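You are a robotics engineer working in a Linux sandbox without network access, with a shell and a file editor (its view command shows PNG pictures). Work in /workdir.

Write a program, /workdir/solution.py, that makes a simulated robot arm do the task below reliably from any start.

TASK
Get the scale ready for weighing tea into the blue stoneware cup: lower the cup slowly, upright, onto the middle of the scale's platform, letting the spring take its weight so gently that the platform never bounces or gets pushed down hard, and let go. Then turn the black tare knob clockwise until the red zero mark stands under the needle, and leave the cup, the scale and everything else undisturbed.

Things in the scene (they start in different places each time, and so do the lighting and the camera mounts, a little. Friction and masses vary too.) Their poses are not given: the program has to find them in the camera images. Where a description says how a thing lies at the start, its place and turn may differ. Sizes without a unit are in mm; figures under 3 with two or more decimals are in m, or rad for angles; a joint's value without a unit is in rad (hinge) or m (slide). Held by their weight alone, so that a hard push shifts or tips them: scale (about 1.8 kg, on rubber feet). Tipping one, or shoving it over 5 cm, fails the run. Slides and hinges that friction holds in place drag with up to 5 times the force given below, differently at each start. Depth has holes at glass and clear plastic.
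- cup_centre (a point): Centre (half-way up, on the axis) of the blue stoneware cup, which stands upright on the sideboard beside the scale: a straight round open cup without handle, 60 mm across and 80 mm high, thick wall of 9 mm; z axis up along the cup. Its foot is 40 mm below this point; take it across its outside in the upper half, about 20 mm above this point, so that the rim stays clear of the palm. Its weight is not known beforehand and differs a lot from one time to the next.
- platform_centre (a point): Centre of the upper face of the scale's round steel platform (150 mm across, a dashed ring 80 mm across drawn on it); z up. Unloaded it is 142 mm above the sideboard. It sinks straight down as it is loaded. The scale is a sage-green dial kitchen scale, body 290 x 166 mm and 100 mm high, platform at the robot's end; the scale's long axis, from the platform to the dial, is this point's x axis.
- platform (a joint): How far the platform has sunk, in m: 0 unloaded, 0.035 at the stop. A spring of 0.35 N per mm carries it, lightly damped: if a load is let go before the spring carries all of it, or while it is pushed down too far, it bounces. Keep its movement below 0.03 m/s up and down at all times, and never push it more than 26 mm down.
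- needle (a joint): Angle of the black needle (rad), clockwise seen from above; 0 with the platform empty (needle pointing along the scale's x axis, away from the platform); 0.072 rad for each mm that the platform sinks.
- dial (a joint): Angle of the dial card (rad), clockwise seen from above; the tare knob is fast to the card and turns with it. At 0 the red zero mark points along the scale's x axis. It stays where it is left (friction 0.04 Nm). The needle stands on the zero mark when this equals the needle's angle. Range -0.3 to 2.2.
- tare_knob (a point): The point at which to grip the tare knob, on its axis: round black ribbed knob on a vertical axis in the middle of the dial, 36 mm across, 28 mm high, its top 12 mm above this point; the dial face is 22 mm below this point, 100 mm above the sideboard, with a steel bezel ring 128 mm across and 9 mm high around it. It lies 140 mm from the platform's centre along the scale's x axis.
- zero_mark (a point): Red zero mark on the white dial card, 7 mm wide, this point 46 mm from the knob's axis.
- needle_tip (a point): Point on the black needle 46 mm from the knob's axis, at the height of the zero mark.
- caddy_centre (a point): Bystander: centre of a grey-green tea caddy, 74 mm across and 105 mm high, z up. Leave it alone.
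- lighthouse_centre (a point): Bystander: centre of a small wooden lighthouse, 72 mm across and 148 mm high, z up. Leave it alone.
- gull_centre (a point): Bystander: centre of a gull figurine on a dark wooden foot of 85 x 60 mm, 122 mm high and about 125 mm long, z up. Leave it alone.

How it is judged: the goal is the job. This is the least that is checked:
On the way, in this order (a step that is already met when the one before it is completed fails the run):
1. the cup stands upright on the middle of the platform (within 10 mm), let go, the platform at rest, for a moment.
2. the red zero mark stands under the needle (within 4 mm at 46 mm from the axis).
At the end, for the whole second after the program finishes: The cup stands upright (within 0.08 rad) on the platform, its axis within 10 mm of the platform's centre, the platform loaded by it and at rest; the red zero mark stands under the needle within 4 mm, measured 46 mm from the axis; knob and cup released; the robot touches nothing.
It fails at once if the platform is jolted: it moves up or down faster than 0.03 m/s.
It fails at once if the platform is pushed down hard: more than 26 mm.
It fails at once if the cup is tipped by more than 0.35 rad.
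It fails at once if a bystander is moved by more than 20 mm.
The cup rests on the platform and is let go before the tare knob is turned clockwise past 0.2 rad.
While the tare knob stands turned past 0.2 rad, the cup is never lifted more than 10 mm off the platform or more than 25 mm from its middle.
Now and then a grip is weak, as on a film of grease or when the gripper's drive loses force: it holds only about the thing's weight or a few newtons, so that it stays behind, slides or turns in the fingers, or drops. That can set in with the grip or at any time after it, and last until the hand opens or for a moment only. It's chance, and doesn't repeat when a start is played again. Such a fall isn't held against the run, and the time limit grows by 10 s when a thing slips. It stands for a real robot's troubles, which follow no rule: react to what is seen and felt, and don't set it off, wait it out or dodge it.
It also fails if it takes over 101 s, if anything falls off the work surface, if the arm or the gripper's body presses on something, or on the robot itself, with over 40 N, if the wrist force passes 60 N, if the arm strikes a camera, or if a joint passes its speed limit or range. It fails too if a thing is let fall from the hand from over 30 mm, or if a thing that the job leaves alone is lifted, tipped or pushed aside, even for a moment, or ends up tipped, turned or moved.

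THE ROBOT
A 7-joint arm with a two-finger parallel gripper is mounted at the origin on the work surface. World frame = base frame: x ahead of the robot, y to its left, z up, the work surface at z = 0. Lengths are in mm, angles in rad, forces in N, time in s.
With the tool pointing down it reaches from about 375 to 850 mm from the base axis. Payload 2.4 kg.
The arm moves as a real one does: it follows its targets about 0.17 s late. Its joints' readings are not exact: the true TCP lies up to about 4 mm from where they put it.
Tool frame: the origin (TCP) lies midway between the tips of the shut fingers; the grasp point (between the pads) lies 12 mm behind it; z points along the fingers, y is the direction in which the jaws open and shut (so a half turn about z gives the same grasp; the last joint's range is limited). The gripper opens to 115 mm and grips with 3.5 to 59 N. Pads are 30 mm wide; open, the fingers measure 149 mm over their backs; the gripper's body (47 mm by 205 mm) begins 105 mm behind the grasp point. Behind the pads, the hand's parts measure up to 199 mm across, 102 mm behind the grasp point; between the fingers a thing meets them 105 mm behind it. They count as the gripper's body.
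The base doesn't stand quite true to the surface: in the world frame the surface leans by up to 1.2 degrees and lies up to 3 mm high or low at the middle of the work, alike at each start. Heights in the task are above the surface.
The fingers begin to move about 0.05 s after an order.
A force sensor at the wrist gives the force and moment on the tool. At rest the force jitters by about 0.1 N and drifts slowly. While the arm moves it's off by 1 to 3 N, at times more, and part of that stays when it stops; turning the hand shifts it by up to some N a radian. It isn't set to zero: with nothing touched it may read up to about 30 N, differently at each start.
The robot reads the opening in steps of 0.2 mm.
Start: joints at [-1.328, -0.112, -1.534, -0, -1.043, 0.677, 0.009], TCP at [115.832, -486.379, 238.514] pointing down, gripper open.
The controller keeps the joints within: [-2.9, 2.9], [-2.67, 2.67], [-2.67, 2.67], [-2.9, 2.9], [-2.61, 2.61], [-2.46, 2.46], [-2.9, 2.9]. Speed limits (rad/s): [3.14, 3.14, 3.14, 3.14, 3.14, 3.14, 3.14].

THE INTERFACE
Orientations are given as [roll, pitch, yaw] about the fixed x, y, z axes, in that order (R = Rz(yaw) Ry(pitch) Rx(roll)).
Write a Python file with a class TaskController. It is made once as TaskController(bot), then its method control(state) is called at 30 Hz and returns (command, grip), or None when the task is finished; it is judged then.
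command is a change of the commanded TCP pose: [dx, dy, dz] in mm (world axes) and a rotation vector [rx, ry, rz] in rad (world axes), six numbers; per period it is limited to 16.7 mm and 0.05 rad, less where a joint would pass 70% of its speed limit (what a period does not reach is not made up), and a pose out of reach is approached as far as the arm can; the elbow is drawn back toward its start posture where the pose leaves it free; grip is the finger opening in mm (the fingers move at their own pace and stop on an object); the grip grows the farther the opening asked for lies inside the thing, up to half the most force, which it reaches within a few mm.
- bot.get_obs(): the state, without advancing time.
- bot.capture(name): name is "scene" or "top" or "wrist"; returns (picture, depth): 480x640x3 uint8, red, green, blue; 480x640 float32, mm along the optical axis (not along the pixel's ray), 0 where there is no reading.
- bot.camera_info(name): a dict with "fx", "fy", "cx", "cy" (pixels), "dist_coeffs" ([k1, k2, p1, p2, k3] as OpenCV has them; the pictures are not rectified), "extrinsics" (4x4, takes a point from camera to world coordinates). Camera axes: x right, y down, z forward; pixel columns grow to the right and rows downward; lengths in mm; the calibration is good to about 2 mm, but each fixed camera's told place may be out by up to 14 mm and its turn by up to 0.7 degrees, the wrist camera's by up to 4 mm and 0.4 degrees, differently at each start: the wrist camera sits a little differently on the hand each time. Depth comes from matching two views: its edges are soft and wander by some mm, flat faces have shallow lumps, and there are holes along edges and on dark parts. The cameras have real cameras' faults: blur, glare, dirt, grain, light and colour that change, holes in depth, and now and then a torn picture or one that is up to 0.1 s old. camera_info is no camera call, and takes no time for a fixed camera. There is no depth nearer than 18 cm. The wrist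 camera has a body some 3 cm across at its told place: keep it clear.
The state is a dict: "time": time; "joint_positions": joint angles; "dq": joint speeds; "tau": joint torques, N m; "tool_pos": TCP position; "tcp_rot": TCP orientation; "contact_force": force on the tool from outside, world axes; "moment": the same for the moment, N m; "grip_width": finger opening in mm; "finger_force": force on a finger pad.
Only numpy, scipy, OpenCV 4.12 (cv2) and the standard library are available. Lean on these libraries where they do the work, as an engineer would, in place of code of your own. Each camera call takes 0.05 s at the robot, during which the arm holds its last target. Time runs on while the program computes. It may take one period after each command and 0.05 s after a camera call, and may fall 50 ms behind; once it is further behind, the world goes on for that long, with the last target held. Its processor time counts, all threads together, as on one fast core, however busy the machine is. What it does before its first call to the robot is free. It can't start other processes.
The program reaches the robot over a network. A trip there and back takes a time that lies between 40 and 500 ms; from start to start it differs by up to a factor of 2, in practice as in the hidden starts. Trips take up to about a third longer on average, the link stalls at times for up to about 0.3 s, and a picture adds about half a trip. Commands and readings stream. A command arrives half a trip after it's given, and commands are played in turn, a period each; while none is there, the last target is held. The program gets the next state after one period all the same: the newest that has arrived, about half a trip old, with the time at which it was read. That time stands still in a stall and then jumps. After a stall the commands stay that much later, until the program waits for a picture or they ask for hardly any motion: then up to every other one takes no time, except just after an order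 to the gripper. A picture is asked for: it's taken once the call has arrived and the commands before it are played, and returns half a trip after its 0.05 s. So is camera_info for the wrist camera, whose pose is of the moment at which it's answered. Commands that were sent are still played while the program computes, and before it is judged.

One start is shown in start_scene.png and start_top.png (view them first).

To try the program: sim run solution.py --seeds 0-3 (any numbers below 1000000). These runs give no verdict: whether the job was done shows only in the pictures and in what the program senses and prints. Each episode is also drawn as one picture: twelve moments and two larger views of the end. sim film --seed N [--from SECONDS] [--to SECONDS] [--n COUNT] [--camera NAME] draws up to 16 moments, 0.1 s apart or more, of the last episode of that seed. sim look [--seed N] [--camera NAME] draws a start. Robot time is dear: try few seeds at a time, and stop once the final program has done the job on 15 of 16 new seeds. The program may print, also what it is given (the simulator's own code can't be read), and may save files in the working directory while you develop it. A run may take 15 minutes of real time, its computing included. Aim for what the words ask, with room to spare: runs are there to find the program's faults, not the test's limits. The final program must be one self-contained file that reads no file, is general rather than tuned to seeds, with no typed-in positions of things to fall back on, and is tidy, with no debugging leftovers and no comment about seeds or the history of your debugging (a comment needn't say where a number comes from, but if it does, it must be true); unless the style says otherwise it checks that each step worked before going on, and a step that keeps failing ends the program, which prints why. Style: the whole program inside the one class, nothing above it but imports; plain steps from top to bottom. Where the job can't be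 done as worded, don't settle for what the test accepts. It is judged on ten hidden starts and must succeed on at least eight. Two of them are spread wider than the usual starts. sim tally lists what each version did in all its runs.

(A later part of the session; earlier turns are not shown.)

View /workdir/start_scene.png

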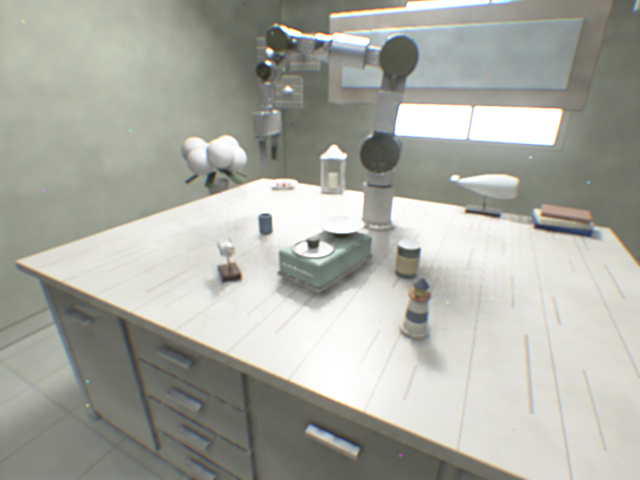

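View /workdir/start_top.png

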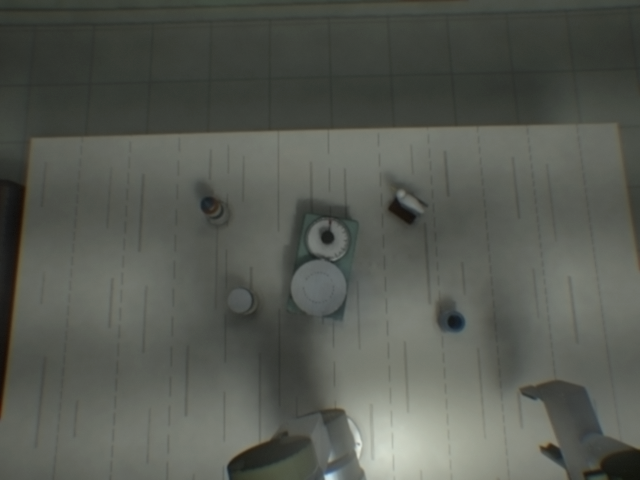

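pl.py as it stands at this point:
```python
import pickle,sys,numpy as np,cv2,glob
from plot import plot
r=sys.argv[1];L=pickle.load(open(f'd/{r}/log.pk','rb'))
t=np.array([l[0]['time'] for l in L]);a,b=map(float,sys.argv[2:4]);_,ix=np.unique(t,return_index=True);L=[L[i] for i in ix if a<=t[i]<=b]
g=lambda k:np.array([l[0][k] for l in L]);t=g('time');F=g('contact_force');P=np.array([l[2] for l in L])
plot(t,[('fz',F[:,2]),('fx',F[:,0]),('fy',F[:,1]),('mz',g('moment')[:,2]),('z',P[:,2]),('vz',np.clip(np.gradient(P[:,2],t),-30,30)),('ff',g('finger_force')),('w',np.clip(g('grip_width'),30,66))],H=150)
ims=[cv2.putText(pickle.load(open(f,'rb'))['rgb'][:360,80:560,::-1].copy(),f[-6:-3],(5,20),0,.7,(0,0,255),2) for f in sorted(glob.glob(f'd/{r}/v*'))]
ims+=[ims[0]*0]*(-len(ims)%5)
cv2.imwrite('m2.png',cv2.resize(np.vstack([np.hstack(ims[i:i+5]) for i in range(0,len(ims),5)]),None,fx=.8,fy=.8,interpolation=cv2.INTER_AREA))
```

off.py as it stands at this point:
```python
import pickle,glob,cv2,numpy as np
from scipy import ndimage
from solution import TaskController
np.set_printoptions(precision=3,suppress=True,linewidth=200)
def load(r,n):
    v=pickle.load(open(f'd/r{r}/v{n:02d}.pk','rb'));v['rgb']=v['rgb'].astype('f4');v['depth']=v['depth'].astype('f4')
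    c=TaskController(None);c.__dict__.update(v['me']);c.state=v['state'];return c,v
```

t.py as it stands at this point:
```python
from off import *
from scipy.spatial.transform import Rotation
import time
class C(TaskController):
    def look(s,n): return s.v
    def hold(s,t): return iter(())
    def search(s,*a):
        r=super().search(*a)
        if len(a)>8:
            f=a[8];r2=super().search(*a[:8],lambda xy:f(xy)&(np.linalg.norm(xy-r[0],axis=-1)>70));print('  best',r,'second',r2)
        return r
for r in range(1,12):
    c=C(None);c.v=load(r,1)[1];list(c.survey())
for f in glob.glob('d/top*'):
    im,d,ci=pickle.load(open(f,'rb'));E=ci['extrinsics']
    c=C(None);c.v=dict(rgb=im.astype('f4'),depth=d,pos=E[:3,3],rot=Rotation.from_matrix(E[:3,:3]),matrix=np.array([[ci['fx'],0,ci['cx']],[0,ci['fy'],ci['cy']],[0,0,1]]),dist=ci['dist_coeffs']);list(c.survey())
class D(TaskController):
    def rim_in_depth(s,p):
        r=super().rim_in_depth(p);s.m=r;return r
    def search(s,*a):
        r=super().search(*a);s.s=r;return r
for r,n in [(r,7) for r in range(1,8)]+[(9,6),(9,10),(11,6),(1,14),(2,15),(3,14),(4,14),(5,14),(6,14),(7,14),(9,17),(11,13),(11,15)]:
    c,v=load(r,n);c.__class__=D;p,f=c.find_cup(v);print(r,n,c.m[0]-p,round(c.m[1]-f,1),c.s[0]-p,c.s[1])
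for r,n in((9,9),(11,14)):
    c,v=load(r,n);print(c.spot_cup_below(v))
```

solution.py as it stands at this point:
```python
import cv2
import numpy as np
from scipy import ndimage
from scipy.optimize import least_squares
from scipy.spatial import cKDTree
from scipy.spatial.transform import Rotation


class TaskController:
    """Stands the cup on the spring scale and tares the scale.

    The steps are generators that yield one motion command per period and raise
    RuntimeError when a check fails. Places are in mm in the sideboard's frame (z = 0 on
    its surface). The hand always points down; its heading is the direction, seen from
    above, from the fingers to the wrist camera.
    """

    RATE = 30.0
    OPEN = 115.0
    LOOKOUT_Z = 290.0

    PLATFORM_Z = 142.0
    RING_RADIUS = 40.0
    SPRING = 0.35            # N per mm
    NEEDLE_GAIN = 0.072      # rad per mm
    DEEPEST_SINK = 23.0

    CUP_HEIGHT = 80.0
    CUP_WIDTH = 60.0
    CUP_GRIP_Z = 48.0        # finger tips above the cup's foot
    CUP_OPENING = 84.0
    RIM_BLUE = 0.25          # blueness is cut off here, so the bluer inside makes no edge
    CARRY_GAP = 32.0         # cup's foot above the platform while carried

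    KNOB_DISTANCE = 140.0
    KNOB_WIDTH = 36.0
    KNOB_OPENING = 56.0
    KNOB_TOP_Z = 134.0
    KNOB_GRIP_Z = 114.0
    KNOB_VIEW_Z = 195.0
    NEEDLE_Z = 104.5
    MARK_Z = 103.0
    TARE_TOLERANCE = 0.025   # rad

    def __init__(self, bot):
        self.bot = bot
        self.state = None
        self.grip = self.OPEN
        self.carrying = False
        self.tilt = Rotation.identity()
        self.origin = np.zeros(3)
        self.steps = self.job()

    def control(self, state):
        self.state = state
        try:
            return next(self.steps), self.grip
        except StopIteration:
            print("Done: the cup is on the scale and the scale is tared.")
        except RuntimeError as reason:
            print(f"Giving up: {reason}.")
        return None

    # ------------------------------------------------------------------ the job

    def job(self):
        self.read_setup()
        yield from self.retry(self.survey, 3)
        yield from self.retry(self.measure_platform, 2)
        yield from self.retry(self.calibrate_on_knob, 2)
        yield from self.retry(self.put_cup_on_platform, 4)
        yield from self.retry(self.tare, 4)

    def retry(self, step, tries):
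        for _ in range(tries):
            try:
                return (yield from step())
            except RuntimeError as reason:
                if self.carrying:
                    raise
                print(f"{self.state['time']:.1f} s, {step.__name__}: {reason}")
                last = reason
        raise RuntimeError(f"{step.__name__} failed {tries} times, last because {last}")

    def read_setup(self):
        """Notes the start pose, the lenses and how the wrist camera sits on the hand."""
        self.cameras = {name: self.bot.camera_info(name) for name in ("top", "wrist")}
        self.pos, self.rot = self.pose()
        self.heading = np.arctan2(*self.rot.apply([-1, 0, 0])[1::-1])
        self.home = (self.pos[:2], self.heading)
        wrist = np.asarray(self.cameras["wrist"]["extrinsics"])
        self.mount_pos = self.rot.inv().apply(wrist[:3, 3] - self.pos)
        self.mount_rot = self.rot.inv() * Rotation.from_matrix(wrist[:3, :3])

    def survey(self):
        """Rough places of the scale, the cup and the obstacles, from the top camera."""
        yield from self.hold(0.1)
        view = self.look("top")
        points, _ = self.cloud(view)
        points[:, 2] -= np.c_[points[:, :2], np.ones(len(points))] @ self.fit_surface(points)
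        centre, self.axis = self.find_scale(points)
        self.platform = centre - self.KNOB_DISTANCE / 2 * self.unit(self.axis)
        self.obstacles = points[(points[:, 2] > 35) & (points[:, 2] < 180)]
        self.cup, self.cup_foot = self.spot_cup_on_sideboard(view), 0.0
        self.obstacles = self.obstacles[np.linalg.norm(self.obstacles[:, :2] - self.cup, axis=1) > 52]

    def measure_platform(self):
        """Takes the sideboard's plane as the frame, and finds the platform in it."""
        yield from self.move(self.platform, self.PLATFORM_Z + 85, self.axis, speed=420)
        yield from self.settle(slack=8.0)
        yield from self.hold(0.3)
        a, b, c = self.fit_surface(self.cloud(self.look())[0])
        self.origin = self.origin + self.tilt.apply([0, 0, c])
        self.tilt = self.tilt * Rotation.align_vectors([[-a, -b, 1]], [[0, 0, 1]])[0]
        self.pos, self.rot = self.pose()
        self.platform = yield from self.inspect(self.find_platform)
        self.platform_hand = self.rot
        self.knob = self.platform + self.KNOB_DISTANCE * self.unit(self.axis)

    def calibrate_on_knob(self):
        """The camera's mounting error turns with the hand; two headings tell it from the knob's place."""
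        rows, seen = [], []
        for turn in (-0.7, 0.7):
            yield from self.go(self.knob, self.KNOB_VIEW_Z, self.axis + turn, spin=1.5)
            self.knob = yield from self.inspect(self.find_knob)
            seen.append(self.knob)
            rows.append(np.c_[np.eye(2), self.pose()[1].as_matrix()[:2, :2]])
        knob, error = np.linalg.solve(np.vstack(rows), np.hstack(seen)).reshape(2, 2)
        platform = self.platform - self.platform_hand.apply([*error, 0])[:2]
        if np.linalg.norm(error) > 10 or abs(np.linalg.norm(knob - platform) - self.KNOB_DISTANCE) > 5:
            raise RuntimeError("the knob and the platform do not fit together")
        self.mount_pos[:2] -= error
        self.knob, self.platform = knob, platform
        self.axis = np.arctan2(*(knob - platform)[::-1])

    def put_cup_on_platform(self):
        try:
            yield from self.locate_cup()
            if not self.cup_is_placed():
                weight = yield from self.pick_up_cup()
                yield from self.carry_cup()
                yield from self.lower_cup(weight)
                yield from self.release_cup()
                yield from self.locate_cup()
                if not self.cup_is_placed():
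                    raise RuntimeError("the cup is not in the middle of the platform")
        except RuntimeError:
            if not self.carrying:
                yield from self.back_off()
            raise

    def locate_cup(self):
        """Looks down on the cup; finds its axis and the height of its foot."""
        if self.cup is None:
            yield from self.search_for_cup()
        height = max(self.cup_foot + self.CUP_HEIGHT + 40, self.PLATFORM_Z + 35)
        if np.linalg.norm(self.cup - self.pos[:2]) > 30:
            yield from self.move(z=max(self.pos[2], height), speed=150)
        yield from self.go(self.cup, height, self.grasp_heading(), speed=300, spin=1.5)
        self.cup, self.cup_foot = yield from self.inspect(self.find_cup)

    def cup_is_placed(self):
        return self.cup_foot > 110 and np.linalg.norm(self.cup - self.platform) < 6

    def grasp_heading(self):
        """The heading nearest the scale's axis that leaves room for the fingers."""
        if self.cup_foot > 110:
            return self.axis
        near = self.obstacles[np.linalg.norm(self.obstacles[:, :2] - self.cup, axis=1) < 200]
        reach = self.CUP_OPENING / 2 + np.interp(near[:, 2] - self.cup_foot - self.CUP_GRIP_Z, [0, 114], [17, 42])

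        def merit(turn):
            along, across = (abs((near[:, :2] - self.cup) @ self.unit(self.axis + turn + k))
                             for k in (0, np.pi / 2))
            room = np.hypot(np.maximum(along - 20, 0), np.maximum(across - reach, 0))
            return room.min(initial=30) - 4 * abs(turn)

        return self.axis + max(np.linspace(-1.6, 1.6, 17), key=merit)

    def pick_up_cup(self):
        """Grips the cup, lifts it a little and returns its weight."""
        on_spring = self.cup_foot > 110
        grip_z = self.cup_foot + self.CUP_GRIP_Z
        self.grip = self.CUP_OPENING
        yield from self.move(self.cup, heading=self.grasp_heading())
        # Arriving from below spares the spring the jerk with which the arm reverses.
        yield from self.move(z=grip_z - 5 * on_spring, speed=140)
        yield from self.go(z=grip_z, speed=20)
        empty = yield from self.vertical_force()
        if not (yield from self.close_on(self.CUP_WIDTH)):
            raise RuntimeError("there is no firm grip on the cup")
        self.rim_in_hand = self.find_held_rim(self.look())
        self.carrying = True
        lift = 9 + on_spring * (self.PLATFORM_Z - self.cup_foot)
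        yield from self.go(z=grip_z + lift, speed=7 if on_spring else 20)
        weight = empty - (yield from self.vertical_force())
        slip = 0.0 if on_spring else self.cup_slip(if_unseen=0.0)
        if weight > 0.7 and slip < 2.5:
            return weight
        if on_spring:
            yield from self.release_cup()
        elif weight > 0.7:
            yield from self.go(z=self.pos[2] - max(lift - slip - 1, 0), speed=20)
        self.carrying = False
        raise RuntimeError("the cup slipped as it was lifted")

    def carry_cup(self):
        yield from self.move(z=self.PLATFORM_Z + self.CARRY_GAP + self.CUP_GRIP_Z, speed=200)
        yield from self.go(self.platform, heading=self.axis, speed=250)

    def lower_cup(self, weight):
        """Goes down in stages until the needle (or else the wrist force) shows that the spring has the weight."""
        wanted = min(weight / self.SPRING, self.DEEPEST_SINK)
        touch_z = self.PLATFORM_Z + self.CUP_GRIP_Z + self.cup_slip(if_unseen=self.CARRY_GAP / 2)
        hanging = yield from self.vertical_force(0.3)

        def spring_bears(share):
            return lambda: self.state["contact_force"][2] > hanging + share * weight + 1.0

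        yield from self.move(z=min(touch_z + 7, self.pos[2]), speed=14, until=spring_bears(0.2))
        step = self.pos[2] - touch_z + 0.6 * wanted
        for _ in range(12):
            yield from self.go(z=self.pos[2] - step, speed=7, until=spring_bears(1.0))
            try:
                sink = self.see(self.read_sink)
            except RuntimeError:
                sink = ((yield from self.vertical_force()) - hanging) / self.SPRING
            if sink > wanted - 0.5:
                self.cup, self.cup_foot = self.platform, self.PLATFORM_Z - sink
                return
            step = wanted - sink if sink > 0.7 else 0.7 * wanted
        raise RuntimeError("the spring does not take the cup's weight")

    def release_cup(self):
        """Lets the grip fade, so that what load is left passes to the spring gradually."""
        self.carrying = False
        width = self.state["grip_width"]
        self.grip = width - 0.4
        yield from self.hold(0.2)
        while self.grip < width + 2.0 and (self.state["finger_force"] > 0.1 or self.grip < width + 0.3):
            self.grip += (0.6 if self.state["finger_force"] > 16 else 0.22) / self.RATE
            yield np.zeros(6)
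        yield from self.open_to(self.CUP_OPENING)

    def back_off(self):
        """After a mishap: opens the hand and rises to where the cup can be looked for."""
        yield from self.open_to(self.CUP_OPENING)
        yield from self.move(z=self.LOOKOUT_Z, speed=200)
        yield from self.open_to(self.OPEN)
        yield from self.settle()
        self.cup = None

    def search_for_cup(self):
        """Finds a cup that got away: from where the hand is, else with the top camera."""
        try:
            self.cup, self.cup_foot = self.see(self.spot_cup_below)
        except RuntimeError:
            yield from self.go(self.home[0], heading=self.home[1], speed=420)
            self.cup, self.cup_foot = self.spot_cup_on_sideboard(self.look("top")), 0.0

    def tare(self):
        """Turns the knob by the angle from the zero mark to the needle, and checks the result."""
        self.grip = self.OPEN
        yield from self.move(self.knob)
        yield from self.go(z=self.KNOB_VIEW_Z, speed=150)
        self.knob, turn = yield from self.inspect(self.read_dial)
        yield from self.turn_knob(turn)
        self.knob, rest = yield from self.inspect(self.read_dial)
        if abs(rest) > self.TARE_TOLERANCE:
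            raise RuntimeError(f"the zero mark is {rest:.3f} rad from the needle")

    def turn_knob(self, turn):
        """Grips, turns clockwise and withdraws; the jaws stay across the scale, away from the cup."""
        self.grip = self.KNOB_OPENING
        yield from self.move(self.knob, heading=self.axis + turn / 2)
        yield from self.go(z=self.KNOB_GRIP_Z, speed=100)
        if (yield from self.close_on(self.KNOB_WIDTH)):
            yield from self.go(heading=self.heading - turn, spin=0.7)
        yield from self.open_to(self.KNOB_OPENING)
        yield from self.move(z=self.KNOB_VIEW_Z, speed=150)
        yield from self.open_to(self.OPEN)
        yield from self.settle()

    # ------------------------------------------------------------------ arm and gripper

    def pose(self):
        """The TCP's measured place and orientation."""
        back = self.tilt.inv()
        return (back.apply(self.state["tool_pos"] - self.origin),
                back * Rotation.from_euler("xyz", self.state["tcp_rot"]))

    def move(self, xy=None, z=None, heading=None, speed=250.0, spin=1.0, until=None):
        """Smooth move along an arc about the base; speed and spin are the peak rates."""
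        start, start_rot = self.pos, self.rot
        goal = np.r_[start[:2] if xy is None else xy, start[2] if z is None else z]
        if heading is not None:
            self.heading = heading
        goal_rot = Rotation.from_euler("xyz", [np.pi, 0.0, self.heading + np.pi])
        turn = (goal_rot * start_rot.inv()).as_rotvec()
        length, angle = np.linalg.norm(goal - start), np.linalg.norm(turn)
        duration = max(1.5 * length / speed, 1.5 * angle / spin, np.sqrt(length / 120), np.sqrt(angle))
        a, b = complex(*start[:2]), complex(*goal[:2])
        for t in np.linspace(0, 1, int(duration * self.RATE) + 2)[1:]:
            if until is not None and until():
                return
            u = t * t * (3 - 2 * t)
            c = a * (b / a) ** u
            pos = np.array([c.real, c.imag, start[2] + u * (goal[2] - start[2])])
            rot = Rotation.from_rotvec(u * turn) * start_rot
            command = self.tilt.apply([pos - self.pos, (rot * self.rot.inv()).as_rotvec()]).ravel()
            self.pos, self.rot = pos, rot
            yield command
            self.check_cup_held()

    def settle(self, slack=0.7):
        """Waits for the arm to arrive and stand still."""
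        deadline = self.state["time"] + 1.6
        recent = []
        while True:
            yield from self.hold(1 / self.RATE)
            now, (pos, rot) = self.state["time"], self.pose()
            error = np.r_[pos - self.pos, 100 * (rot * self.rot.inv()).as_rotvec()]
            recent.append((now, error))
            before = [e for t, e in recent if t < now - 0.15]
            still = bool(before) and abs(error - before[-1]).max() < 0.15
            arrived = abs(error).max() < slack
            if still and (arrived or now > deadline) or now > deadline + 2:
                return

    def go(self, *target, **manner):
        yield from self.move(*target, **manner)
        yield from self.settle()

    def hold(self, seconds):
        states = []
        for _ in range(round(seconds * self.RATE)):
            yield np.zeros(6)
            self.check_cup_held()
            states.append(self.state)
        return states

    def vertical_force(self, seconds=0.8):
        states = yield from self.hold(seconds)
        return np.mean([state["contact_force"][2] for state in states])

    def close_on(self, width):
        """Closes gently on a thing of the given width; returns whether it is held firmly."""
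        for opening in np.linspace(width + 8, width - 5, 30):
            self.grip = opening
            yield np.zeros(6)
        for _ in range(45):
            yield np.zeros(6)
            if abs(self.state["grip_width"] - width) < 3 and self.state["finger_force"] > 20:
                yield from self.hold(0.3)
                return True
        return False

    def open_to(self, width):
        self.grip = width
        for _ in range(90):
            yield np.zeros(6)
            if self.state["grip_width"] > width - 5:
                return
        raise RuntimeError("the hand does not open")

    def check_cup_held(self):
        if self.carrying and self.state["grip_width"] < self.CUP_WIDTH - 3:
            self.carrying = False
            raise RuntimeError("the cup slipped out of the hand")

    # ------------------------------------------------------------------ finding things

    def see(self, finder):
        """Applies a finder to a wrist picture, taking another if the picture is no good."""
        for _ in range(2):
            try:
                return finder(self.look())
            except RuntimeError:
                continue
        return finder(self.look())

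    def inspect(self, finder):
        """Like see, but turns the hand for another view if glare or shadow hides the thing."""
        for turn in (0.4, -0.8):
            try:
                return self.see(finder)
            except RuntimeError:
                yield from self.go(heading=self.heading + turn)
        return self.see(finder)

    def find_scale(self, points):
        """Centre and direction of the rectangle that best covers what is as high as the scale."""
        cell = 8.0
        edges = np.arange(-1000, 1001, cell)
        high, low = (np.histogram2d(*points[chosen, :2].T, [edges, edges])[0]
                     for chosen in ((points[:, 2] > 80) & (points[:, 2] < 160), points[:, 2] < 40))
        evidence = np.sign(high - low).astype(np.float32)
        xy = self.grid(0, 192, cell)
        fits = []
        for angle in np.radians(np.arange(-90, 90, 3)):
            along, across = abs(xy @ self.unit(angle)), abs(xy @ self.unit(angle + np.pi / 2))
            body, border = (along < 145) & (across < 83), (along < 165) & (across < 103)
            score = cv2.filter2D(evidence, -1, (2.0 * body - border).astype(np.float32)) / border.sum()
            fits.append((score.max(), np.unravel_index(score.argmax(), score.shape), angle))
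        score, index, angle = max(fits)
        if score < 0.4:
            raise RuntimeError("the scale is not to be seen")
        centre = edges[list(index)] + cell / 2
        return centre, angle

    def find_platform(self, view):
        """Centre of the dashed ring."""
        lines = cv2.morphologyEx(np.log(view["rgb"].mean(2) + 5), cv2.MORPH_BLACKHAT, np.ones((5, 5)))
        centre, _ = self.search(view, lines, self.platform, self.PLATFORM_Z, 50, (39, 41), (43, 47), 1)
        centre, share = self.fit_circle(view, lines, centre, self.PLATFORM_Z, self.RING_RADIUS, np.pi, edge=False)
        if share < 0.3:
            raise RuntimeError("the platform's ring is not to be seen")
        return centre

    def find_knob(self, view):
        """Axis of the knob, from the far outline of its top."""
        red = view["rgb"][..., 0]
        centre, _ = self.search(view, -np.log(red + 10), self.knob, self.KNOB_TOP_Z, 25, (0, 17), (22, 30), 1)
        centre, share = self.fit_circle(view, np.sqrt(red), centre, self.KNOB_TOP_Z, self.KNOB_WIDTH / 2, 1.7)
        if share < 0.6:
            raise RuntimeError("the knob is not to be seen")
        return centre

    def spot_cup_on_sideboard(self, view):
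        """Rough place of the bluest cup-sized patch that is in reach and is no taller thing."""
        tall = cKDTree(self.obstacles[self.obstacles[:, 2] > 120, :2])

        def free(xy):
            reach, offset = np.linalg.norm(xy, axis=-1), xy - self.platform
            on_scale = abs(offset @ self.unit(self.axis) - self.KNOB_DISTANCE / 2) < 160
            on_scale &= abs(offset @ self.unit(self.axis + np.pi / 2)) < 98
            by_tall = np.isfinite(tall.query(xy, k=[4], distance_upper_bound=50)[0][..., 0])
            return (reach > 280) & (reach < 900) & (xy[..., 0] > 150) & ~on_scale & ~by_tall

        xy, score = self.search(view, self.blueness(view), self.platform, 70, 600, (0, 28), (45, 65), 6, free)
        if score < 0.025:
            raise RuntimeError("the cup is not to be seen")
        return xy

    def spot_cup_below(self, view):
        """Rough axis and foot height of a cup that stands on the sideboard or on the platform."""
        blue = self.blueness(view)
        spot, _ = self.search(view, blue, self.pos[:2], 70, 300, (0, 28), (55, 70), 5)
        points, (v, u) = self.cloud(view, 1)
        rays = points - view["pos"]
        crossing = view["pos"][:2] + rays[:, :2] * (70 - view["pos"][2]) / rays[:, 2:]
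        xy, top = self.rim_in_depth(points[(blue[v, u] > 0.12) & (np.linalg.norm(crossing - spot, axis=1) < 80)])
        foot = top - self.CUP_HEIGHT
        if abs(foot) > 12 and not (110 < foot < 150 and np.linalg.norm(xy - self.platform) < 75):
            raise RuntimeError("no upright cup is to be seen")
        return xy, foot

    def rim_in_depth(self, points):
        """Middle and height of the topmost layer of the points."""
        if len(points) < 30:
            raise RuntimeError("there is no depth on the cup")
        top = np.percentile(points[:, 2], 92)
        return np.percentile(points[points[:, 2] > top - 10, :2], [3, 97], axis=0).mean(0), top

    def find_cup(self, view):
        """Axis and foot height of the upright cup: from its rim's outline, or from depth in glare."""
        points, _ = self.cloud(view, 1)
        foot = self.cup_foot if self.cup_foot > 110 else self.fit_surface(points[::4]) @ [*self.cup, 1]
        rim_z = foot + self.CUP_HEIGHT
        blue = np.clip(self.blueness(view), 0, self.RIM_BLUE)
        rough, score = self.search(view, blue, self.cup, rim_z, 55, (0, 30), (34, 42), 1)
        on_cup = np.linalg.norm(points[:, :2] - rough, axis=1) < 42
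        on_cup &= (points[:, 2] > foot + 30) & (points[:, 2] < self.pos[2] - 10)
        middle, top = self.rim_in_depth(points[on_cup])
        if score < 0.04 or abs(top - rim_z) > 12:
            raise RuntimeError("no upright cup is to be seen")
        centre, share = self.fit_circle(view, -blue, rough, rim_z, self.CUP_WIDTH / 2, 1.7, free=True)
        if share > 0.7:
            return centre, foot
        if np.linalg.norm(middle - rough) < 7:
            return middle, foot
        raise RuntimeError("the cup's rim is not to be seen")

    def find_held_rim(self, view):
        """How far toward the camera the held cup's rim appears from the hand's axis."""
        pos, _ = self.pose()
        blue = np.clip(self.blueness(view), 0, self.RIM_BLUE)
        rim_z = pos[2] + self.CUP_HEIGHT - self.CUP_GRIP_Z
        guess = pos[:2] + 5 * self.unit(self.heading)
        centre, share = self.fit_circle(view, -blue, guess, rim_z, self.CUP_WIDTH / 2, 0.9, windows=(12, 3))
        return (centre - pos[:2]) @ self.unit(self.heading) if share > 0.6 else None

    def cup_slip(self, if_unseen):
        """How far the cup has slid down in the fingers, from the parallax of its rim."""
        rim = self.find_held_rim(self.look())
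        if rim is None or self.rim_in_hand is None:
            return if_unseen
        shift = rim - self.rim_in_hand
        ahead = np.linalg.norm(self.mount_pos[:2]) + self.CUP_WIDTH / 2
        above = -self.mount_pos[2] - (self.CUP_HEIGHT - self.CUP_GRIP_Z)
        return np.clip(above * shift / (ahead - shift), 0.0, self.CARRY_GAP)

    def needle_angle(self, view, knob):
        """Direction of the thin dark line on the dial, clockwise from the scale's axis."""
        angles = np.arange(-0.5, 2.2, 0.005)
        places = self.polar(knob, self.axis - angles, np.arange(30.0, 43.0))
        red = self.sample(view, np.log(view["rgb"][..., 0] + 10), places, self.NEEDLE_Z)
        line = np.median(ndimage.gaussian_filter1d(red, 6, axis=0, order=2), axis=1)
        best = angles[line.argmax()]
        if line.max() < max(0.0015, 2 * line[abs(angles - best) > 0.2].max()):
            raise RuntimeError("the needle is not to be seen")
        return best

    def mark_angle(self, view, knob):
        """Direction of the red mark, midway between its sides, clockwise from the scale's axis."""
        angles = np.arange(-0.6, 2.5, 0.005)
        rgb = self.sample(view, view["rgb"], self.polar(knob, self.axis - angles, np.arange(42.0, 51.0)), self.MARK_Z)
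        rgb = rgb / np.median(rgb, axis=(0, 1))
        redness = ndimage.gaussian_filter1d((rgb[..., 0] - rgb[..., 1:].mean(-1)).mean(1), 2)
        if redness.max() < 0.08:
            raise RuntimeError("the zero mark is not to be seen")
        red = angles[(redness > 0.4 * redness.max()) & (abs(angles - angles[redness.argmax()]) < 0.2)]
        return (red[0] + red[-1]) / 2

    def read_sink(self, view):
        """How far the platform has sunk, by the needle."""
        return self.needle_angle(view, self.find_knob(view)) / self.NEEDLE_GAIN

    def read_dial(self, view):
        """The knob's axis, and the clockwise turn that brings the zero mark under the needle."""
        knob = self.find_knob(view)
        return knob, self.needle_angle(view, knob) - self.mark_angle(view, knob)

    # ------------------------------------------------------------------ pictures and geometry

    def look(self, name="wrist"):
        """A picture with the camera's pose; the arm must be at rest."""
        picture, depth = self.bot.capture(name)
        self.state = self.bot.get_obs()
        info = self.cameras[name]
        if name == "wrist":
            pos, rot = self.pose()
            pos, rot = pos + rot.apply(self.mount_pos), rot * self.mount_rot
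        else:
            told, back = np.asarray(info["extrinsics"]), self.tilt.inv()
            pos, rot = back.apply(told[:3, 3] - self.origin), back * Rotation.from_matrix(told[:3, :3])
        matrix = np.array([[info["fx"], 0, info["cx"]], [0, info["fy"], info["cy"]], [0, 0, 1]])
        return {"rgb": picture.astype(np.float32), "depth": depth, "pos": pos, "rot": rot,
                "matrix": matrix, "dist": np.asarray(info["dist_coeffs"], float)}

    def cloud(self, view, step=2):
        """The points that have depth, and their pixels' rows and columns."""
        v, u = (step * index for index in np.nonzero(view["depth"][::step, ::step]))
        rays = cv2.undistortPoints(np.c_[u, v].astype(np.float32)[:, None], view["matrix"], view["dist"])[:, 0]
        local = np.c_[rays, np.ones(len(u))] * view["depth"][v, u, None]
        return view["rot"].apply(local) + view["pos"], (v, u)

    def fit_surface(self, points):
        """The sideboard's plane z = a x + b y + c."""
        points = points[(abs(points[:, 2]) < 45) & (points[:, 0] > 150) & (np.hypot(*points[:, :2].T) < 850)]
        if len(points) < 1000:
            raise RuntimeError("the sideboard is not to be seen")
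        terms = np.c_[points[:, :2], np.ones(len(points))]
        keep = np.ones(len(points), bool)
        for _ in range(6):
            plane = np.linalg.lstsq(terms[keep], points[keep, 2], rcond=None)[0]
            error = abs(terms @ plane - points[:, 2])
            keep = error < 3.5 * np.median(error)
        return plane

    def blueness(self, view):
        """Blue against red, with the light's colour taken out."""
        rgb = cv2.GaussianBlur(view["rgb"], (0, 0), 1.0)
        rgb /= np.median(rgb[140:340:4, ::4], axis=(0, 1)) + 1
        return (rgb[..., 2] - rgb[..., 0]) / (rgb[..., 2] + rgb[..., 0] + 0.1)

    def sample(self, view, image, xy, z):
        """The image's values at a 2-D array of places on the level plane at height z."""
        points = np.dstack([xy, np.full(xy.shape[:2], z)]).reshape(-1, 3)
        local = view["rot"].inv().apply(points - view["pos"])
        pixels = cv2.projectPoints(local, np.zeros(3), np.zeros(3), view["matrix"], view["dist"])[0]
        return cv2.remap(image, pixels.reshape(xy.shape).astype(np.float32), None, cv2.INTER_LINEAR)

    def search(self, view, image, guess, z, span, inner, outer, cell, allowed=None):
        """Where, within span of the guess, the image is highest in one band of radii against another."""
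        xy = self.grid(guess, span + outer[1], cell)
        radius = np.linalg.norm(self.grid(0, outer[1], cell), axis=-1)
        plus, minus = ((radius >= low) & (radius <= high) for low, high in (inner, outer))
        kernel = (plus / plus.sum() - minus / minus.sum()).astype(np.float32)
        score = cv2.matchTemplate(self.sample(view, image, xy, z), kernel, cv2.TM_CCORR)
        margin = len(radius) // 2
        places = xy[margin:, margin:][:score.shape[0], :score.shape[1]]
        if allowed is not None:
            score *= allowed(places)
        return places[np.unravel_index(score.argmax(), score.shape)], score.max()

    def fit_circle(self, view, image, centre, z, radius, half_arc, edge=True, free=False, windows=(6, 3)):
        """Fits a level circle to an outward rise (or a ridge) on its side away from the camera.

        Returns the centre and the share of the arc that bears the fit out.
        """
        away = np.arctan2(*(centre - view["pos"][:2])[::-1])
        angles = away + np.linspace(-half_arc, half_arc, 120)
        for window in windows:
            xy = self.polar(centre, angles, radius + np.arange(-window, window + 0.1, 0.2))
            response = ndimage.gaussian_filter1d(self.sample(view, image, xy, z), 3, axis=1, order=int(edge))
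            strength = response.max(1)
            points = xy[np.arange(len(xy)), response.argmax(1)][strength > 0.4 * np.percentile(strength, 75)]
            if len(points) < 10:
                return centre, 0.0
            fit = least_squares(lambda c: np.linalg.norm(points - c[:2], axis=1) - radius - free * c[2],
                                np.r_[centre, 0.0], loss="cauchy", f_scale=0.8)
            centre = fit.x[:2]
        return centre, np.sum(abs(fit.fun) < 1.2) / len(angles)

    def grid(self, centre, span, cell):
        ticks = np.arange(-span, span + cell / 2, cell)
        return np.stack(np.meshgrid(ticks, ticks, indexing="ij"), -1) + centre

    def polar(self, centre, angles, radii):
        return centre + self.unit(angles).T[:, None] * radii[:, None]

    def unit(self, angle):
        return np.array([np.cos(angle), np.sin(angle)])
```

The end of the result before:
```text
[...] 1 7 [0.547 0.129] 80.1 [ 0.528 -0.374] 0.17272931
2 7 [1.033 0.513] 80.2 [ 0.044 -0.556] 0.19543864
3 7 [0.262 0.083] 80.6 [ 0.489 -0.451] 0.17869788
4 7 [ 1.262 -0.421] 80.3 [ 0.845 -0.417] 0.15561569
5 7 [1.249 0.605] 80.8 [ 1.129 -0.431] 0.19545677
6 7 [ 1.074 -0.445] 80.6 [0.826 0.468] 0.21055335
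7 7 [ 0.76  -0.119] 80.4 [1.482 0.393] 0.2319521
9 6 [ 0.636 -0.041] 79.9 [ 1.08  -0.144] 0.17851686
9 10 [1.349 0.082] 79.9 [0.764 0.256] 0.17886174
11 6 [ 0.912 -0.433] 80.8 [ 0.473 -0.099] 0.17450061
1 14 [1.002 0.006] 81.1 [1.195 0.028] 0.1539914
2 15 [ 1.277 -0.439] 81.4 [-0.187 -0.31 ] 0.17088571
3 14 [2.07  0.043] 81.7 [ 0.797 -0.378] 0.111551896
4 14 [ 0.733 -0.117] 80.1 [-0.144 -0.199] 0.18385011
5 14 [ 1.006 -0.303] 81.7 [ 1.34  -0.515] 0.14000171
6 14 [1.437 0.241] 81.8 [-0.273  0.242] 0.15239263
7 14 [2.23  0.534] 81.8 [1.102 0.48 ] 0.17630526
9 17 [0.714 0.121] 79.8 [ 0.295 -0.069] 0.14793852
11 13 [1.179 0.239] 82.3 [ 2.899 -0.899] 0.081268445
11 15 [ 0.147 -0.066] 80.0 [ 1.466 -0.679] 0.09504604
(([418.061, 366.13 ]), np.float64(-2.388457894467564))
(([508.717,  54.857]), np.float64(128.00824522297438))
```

```bash
cd /workdir; python3 - <<'E'
s=open('solution.py').read()
a='''        blue = np.clip(self.blueness(view), 0, self.RIM_BLUE)
        rough,'''
assert a in s
s=s.replace(a,'''        blue = self.blueness(view)
        rough,''')
a='''        centre, share = self.fit_circle(view, -blue, rough,'''
s=s.replace(a,'''        blue = np.clip(blue, 0, self.RIM_BLUE)
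'''+a)
open('solution.py','w').write(s)
E
for x in "11 ['carry']" "13 ['carry']"; do set -- $x; (cat solution.py tail.py; sed "s/MODES/$2/" inj.py) > dev.py; sim run dev.py --seeds $1; done
```

```text
seed 11: ran (69.91 s, 0.61 s of it while the program computed)
  peaks (forces smoothed over 0.04 s; joint_speed as a share of its limit): {'wrist_N': 4.99, 'joint_speed': 0.47}
  printed:
    d/r12
    0.5 v1 find_scale [508.  52.] -0.262
    0.5 v1 spot_cup_on_sideboard [ 333.385 -276.883]
    5.1 v3 find_platform [456.214  64.637] q=0.59
    cal [-4.253  2.398  0.   ] [460.943  65.851] [595.229  26.636] 139.89
    12.9 v6 find_cup [ 351.16  -275.548] -0.382 q=1.0
    20.5 v8 cup_slip 9.395 q=1.0
    23.7 s, put_cup_on_platform: the cup slipped as it was lifted
    24.0 v9 spot_cup_below [ 352.372 -277.393] -1.039
    26.3 v10 find_cup [ 351.155 -276.285] -0.442 q=1.0
    33.5 v12 cup_slip 0.0 q=1.0
    33.5 v12 pick_up_cup 4.338
    INJECT carry 35.2417
    38.0 s, put_cup_on_platform: the cup slipped out of the hand
      ! spot_cup_below 13 no upright cup is to be seen None
      ! spot_cup_below 14 no upright cup is to be seen None
      ! spot_cup_below 15 no upright cup is to be seen None
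    42.4 v16 spot_cup_on_sideboard [ 383.943 -335.149]
      ! find_cup 17 no upright cup is to be seen None
      ! find_cup 18 no upright cup is to be seen None
      ! find_cup 19 no upright cup is to be seen None
      ! find_cup 20 no upright cup is to be seen None
      ! find_cup 21 no upright cup is to be seen None
      ! find_cup 22 no upright cup is to be seen None
      ! find_cup 23 no upright cup is to be seen None
      ! find_cup 24 no upright cup is to be seen None
      ! find_cup 25 no upright cup is to be seen None
    53.5 s, put_cup_on_platform: no upright cup is to be seen
      ! spot_cup_below 26 no upright cup is to be seen None
      ! spot_cup_below 27 no upright cup is to be seen None
      ! spot_cup_below 28 no upright cup is to be seen None
    57.4 v29 spot_cup_on_sideboard [ 383.943 -335.149]
      ! find_cup 30 no upright cup is to be seen None
      ! find_cup 31 no upright cup is to be seen None
      ! find_cup 32 no upright cup is to be seen None
      ! find_cup 33 no upright cup is to be seen None
      ! find_cup 34 no upright cup is to be seen None
      ! find_cup 35 no upright cup is to be seen None
      ! find_cup 36 no upright cup is to be seen None
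      ! find_cup 37 no upright cup is to be seen None
      ! find_cup 38 no upright cup is to be seen None
    68.4 s, put_cup_on_platform: no upright cup is to be seen
    Giving up: put_cup_on_platform failed 4 times, last because no upright cup is to be seen.
seed 11 drawn, picture: /workdir/pics/film_23_11.png
1 run
seed 13: stopped at 101.01 s: out of time (101.01 s, 0.9 s of it while the program computed)
  peaks (forces smoothed over 0.04 s; joint_speed as a share of its limit): {'wrist_N': 6.7, 'joint_speed': 0.46}
  printed:
    d/r13
    0.6 v1 find_scale [524.  60.] -0.157
    0.6 v1 spot_cup_on_sideboard [557.862 473.95 ]
    5.5 v3 find_platform [446.155  55.967] q=0.59
    cal [-0.168  3.082  0.   ] [446.804  58.985] [585.747  38.523] 140.44
    14.8 v6 find_cup [546.59  453.958] -1.146 q=1.0
    24.6 v8 cup_slip 0.003 q=1.0
    24.6 v8 pick_up_cup 5.923
    INJECT carry 26.3
    29.1 s, put_cup_on_platform: the cup slipped out of the hand
      ! spot_cup_below 9 no upright cup is to be seen None
      ! spot_cup_below 10 no upright cup is to be seen None
      ! spot_cup_below 11 no upright cup is to be seen None
    34.9 v12 spot_cup_on_sideboard [471.804 509.985]
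      ! find_cup 13 no upright cup is to be seen None
      ! find_cup 14 no upright cup is to be seen None
      ! find_cup 15 no upright cup is to be seen None
      ! find_cup 16 no upright cup is to be seen None
      ! find_cup 17 no upright cup is to be seen None
      ! find_cup 18 no upright cup is to be seen None
      ! find_cup 19 no upright cup is to be seen None
      ! find_cup 20 no upright cup is to be seen None
      ! find_cup 21 no upright cup is to be seen None
    50.9 s, put_cup_on_platform: no upright cup is to be seen
      ! spot_cup_below 22 no upright cup is to be seen None
      ! spot_cup_below 23 no upright cup is to be seen None
      ! spot_cup_below 24 no upright cup is to be seen None
    58.2 v25 spot_cup_on_sideboard [477.804 503.985]
      ! find_cup 26 no upright cup is to be seen None
      ! find_cup 27 no upright cup is to be seen None
      ! find_cup 28 no upright cup is to be seen None
      ! find_cup 29 no upright cup is to be seen None
      ! find_cup 30 no upright cup is to be seen None
      ! find_cup 31 no upright cup is to be seen None
      ! find_cup 32 no upright cup is to be seen None
      ! find_cup 33 no upright cup is to be seen None
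      ! find_cup 34 no upright cup is to be seen None
    77.3 s, put_cup_on_platform: no upright cup is to be seen
      ! spot_cup_below 35 no upright cup is to be seen None
      ! spot_cup_below 36 no upright cup is to be seen None
      ! spot_cup_below 37 no upright cup is to be seen None
    84.5 v38 spot_cup_on_sideboard [471.804 509.985]
      ! find_cup 39 no upright cup is to be seen None
      ! find_cup 40 no upright cup is to be seen None
      ! find_cup 41 no upright cup is to be seen None
      ! find_cup 42 no upright cup is to be seen None
      ! find_cup 43 no upright cup is to be seen None
      ! find_cup 44 no upright cup is to be seen None
      ! find_cup 45 no upright cup is to be seen None
      ! find_cup 46 no upright cup is to be seen None
      ! find_cup 47 no upright cup is to be seen None
seed 13 drawn, picture: /workdir/pics/film_24_13.png
1 run
```

```bash
cd /workdir; python3 pl.py r12 15 40
```

View /workdir/m.png

View /workdir/pics/film_24_13.png

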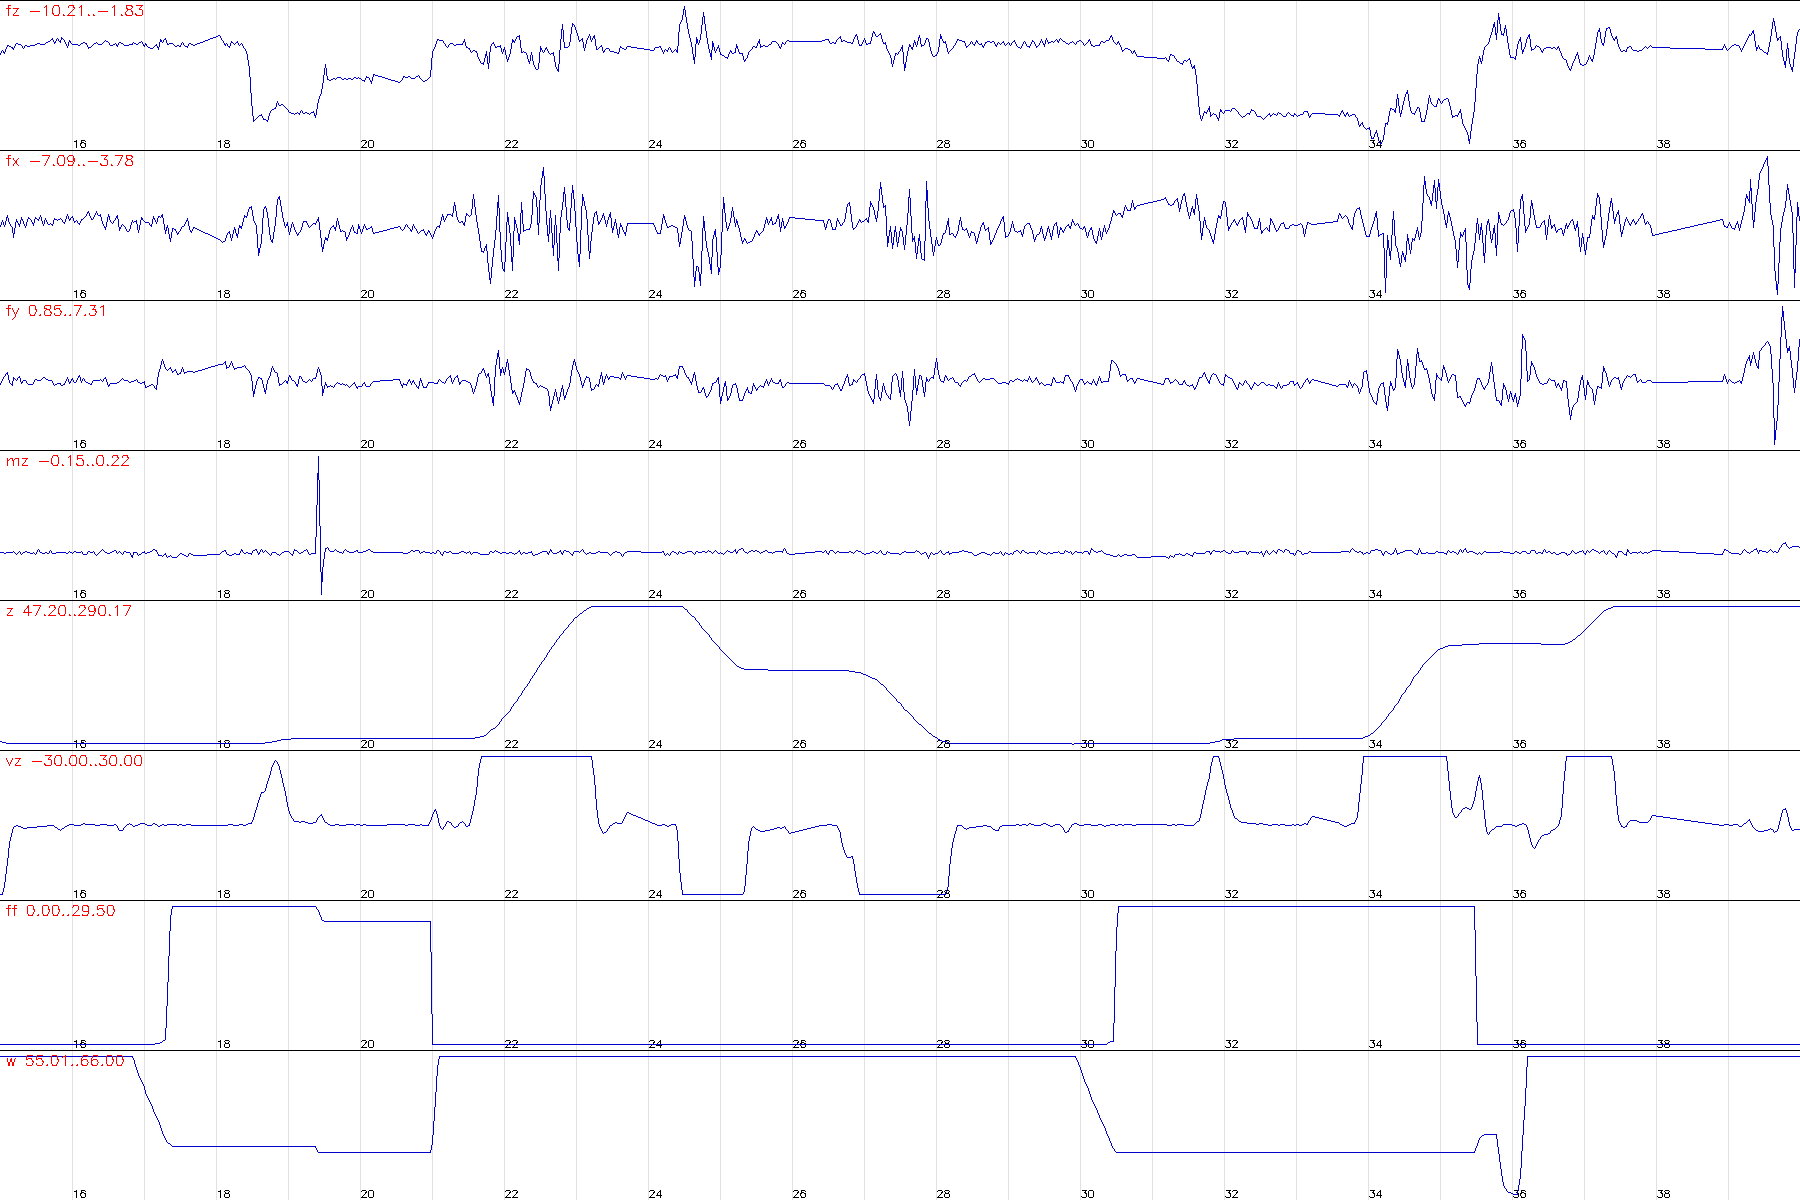

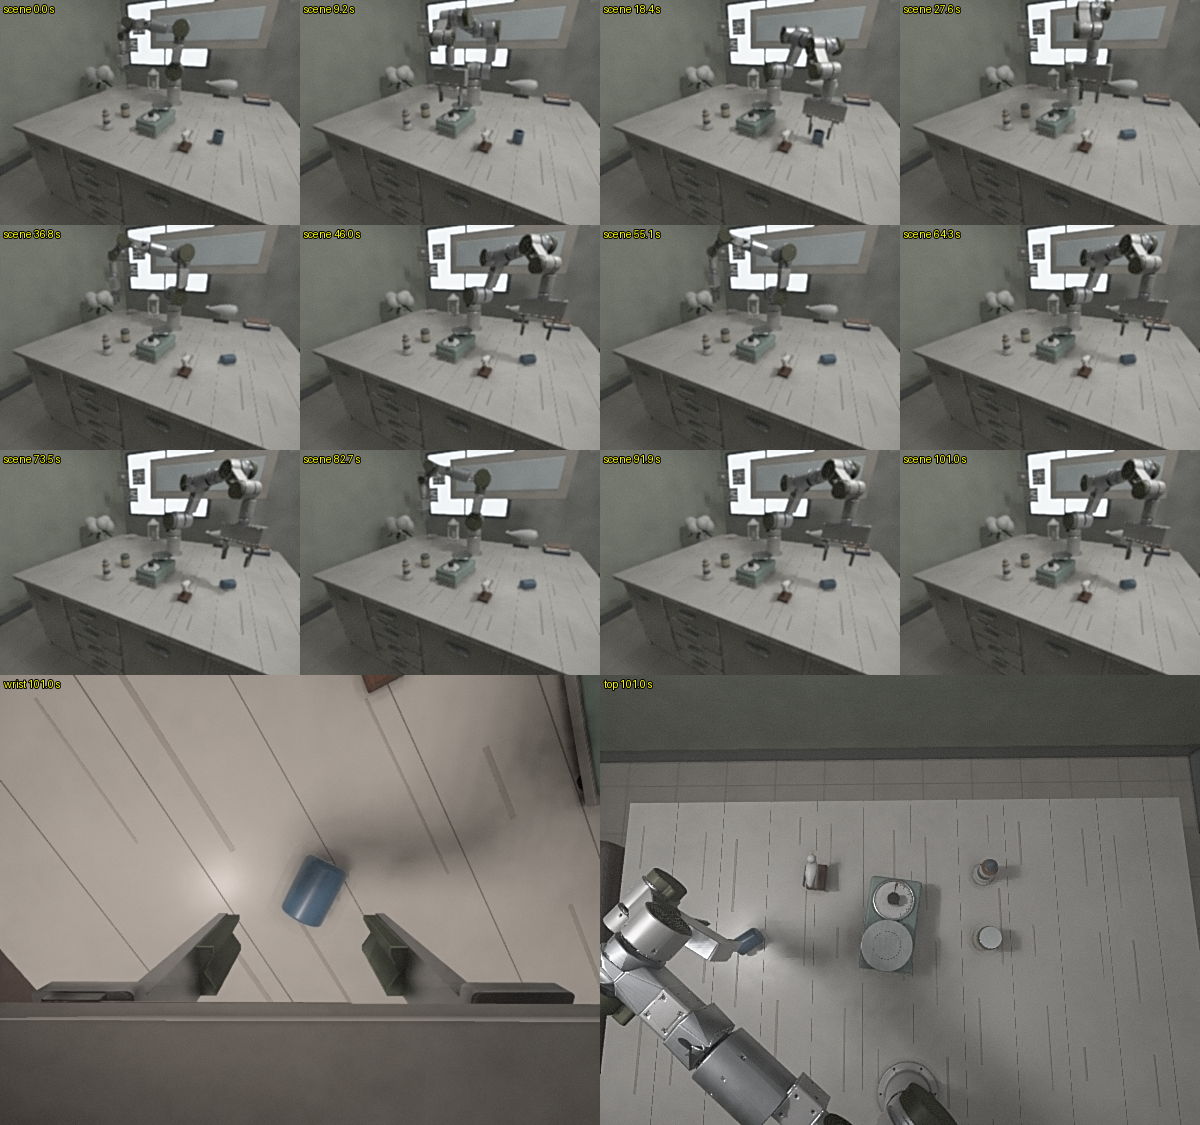

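```bash
cd /workdir; cat > t.py <<'E'
from off import *
for r in (1,2,5,9,11,12,13):
    print(r,[ (c.pose()[0]-c.pos).round(1).tolist() for c,v in (load(r,n) for n in (4,5,6,7,8,9,10,11))])
L=pickle.load(open('d/r13/log.pk','rb'))
for l in L[::6]:
    if 11<l[0]['time']<25: print(round(l[0]['time'],2),l[2].round(2),l[3].round(2),round(l[1],1))
E
python3 t.py
```

```text
1 [[-0.0, 0.0, -0.0], [0.1, 0.0, 0.1], [0.1, 0.2, 0.1], [-0.1, -0.1, -0.2], [0.1, 0.1, -0.3], [-0.1, 0.1, 0.0], [-0.1, 0.2, 0.0], [0.0, 0.0, 0.0]]
2 [[-0.0, -0.0, -0.0], [-0.1, -0.1, -0.0], [0.1, -0.0, 0.1], [-0.1, -0.1, -0.4], [0.0, -0.2, 0.0], [-0.3, 0.2, -0.1], [0.1, 0.1, -0.1], [0.0, 0.1, -0.0]]
5 [[0.0, 0.0, -0.0], [-0.0, -0.0, -0.0], [0.2, -0.0, 0.2], [-0.0, 0.0, -0.1], [-0.1, -0.2, -0.3], [-0.0, 0.0, -0.0], [0.0, 0.1, -0.0], [0.1, 0.0, 0.0]]
9 [[-0.1, 0.0, -0.1], [0.0, 0.2, -0.1], [-0.1, 0.0, -0.1], [-0.2, -0.3, -0.2], [-0.0, -0.1, -0.1], [-0.4, -0.3, -0.2], [0.1, 0.1, -0.2], [-0.1, -0.3, -0.3]]
11 [[0.2, -0.1, 0.0], [0.0, 0.0, 0.0], [0.0, 0.1, -0.3], [-0.2, -0.0, -0.2], [-0.2, 0.2, -0.0], [0.1, 0.0, -0.0], [-0.0, -0.0, -0.0], [-0.0, -0.0, 0.0]]
12 [[-0.1, -0.0, 0.0], [0.5, -0.4, -0.1], [0.2, 0.1, -0.1], [-0.2, 0.4, -0.3], [0.2, -0.3, 0.3], [-0.2, -0.1, -0.0], [0.1, 0.1, 0.0], [-0.0, 0.0, -0.3]]
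13 [[0.0, -0.1, -0.0], [0.0, 0.1, 0.0], [0.2, 0.3, 0.3], [-0.1, -0.2, -0.3], [-0.2, 0.1, -0.0], [-0.6, -0.3, -0.4], [-0.3, -0.0, 0.1], [-0.1, 0.1, 0.1]]
11.14 [583.3   36.71 195.01] [585.04  42.91 194.71] 115.0
11.33 [583.3   36.7  195.01] [590.68  65.38 193.67] 115.0
11.53 [582.98  41.42 194.94] [597.97 101.71 192.03] 115.0
11.73 [588.34  60.41 193.79] [604.28 149.25 189.97] 115.0
11.93 [595.21  93.72 192.02] [607.26 204.92 187.63] 115.0
12.13 [601.74 138.94 189.78] [605.35 264.98 185.18] 115.0
12.34 [605.44 195.44 187.09] [598.22 325.14 182.79] 115.0
12.53 [604.3  252.47 184.37] [586.99 380.7  180.62] 115.0
12.73 [597.92 312.96 181.54] [574.19 426.96 178.82] 115.0
12.93 [587.03 369.89 178.85] [563.29 459.38 177.56] 115.0
13.13 [574.02 418.37 176.5 ] [557.98 473.63 177.01] 115.0
13.33 [562.12 454.02 174.74] [557.86 473.95 177.  ] 115.0
13.54 [555.87 472.16 174.38] [557.86 473.95 177.  ] 115.0
13.73 [557.74 473.4  176.73] [557.86 473.95 177.  ] 115.0
13.93 [558.03 473.41 177.  ] [557.86 473.95 177.  ] 115.0
14.13 [558.02 473.71 177.11] [557.86 473.95 177.  ] 115.0
14.33 [557.91 474.02 177.21] [557.86 473.95 177.  ] 115.0
15.01 [558.19 474.08 177.37] [554.56 468.05 177.  ] 84.0
15.21 [558.2  474.06 177.36] [547.91 456.28 177.  ] 84.0
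15.41 [554.4  470.79 173.87] [546.59 453.96 175.1 ] 84.0
15.61 [548.23 460.81 177.36] [546.59 453.96 161.63] 84.0
15.81 [547.04 455.25 176.82] [546.59 453.96 139.06] 84.0
16.01 [546.17 453.58 166.73] [546.59 453.96 111.93] 84.0
16.2 [546.76 453.92 147.19] [546.59 453.96  84.8 ] 84.0
16.41 [546.43 453.57 117.54] [546.59 453.96  62.22] 84.0
16.61 [546.54 453.65  90.15] [546.59 453.96  48.75] 84.0
16.81 [546.5  453.61  66.5 ] [546.59 453.96  46.85] 84.0
17.01 [546.43 453.58  51.12] [546.59 453.96  46.85] 84.0
17.21 [546.89 453.93  47.53] [546.59 453.96  46.85] 84.0
17.41 [547.23 454.21  47.47] [546.59 453.96  46.85] 84.0
17.61 [547.3  454.27  46.89] [546.59 453.96  46.85] 84.0
17.81 [547.18 454.17  46.67] [546.59 453.96  46.85] 84.0
18.01 [546.53 453.63  46.33] [546.59 453.96  46.85] 84.0
18.2 [546.21 453.36  46.1 ] [546.59 453.96  46.85] 84.0
18.4 [546.   453.18  45.9 ] [546.59 453.96  46.85] 84.0
18.62 [545.85 453.35  45.93] [546.59 453.96  46.85] 84.0
18.82 [546.45 453.86  46.69] [546.59 453.96  46.85] 84.0
19.02 [546.59 453.94  46.93] [546.59 453.96  46.85] 84.0
19.22 [546.62 453.97  46.82] [546.59 453.96  46.85] 84.0
19.41 [546.54 453.91  46.71] [546.59 453.96  46.85] 84.0
19.61 [546.56 453.92  46.77] [546.59 453.96  46.85] 84.0
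19.8 [546.58 453.95  46.85] [546.59 453.96  46.85] 84.0
20.01 [546.59 453.95  46.89] [546.59 453.96  46.85] 67.1
20.21 [546.63 453.96  46.96] [546.59 453.96  46.85] 64.4
20.41 [546.63 453.98  47.  ] [546.59 453.96  46.85] 61.7
20.61 [546.49 453.88  46.66] [546.59 453.96  46.85] 59.0
20.81 [546.38 453.22  46.57] [546.59 453.96  46.85] 56.3
21.01 [546.33 453.36  46.59] [546.59 453.96  46.85] 55.0
21.21 [546.39 453.48  46.59] [546.59 453.96  46.85] 55.0
22.02 [546.58 453.81  46.61] [546.59 453.96  48.14] 55.0
22.23 [546.56 453.82  46.61] [546.59 453.96  51.68] 55.0
22.43 [546.61 453.88  46.64] [546.59 453.96  55.  ] 55.0
22.62 [546.56 454.27  47.66] [546.59 453.96  55.85] 55.0
22.82 [546.45 454.22  52.84] [546.59 453.96  55.85] 55.0
23.02 [546.6  454.38  55.56] [546.59 453.96  55.85] 55.0
23.07 [546.43 454.16  55.48] [546.59 453.96  55.85] 55.0
23.43 [546.42 454.23  55.76] [546.59 453.96  55.85] 55.0
23.62 [546.32 454.07  55.8 ] [546.59 453.96  55.85] 55.0
23.82 [546.32 454.08  55.8 ] [546.59 453.96  55.85] 55.0
24.02 [546.33 454.06  55.81] [546.59 453.96  55.85] 55.0
24.23 [546.36 454.03  55.81] [546.59 453.96  56.19] 55.0
24.84 [546.47 453.88  55.81] [546.59 453.96  70.69] 55.0
```

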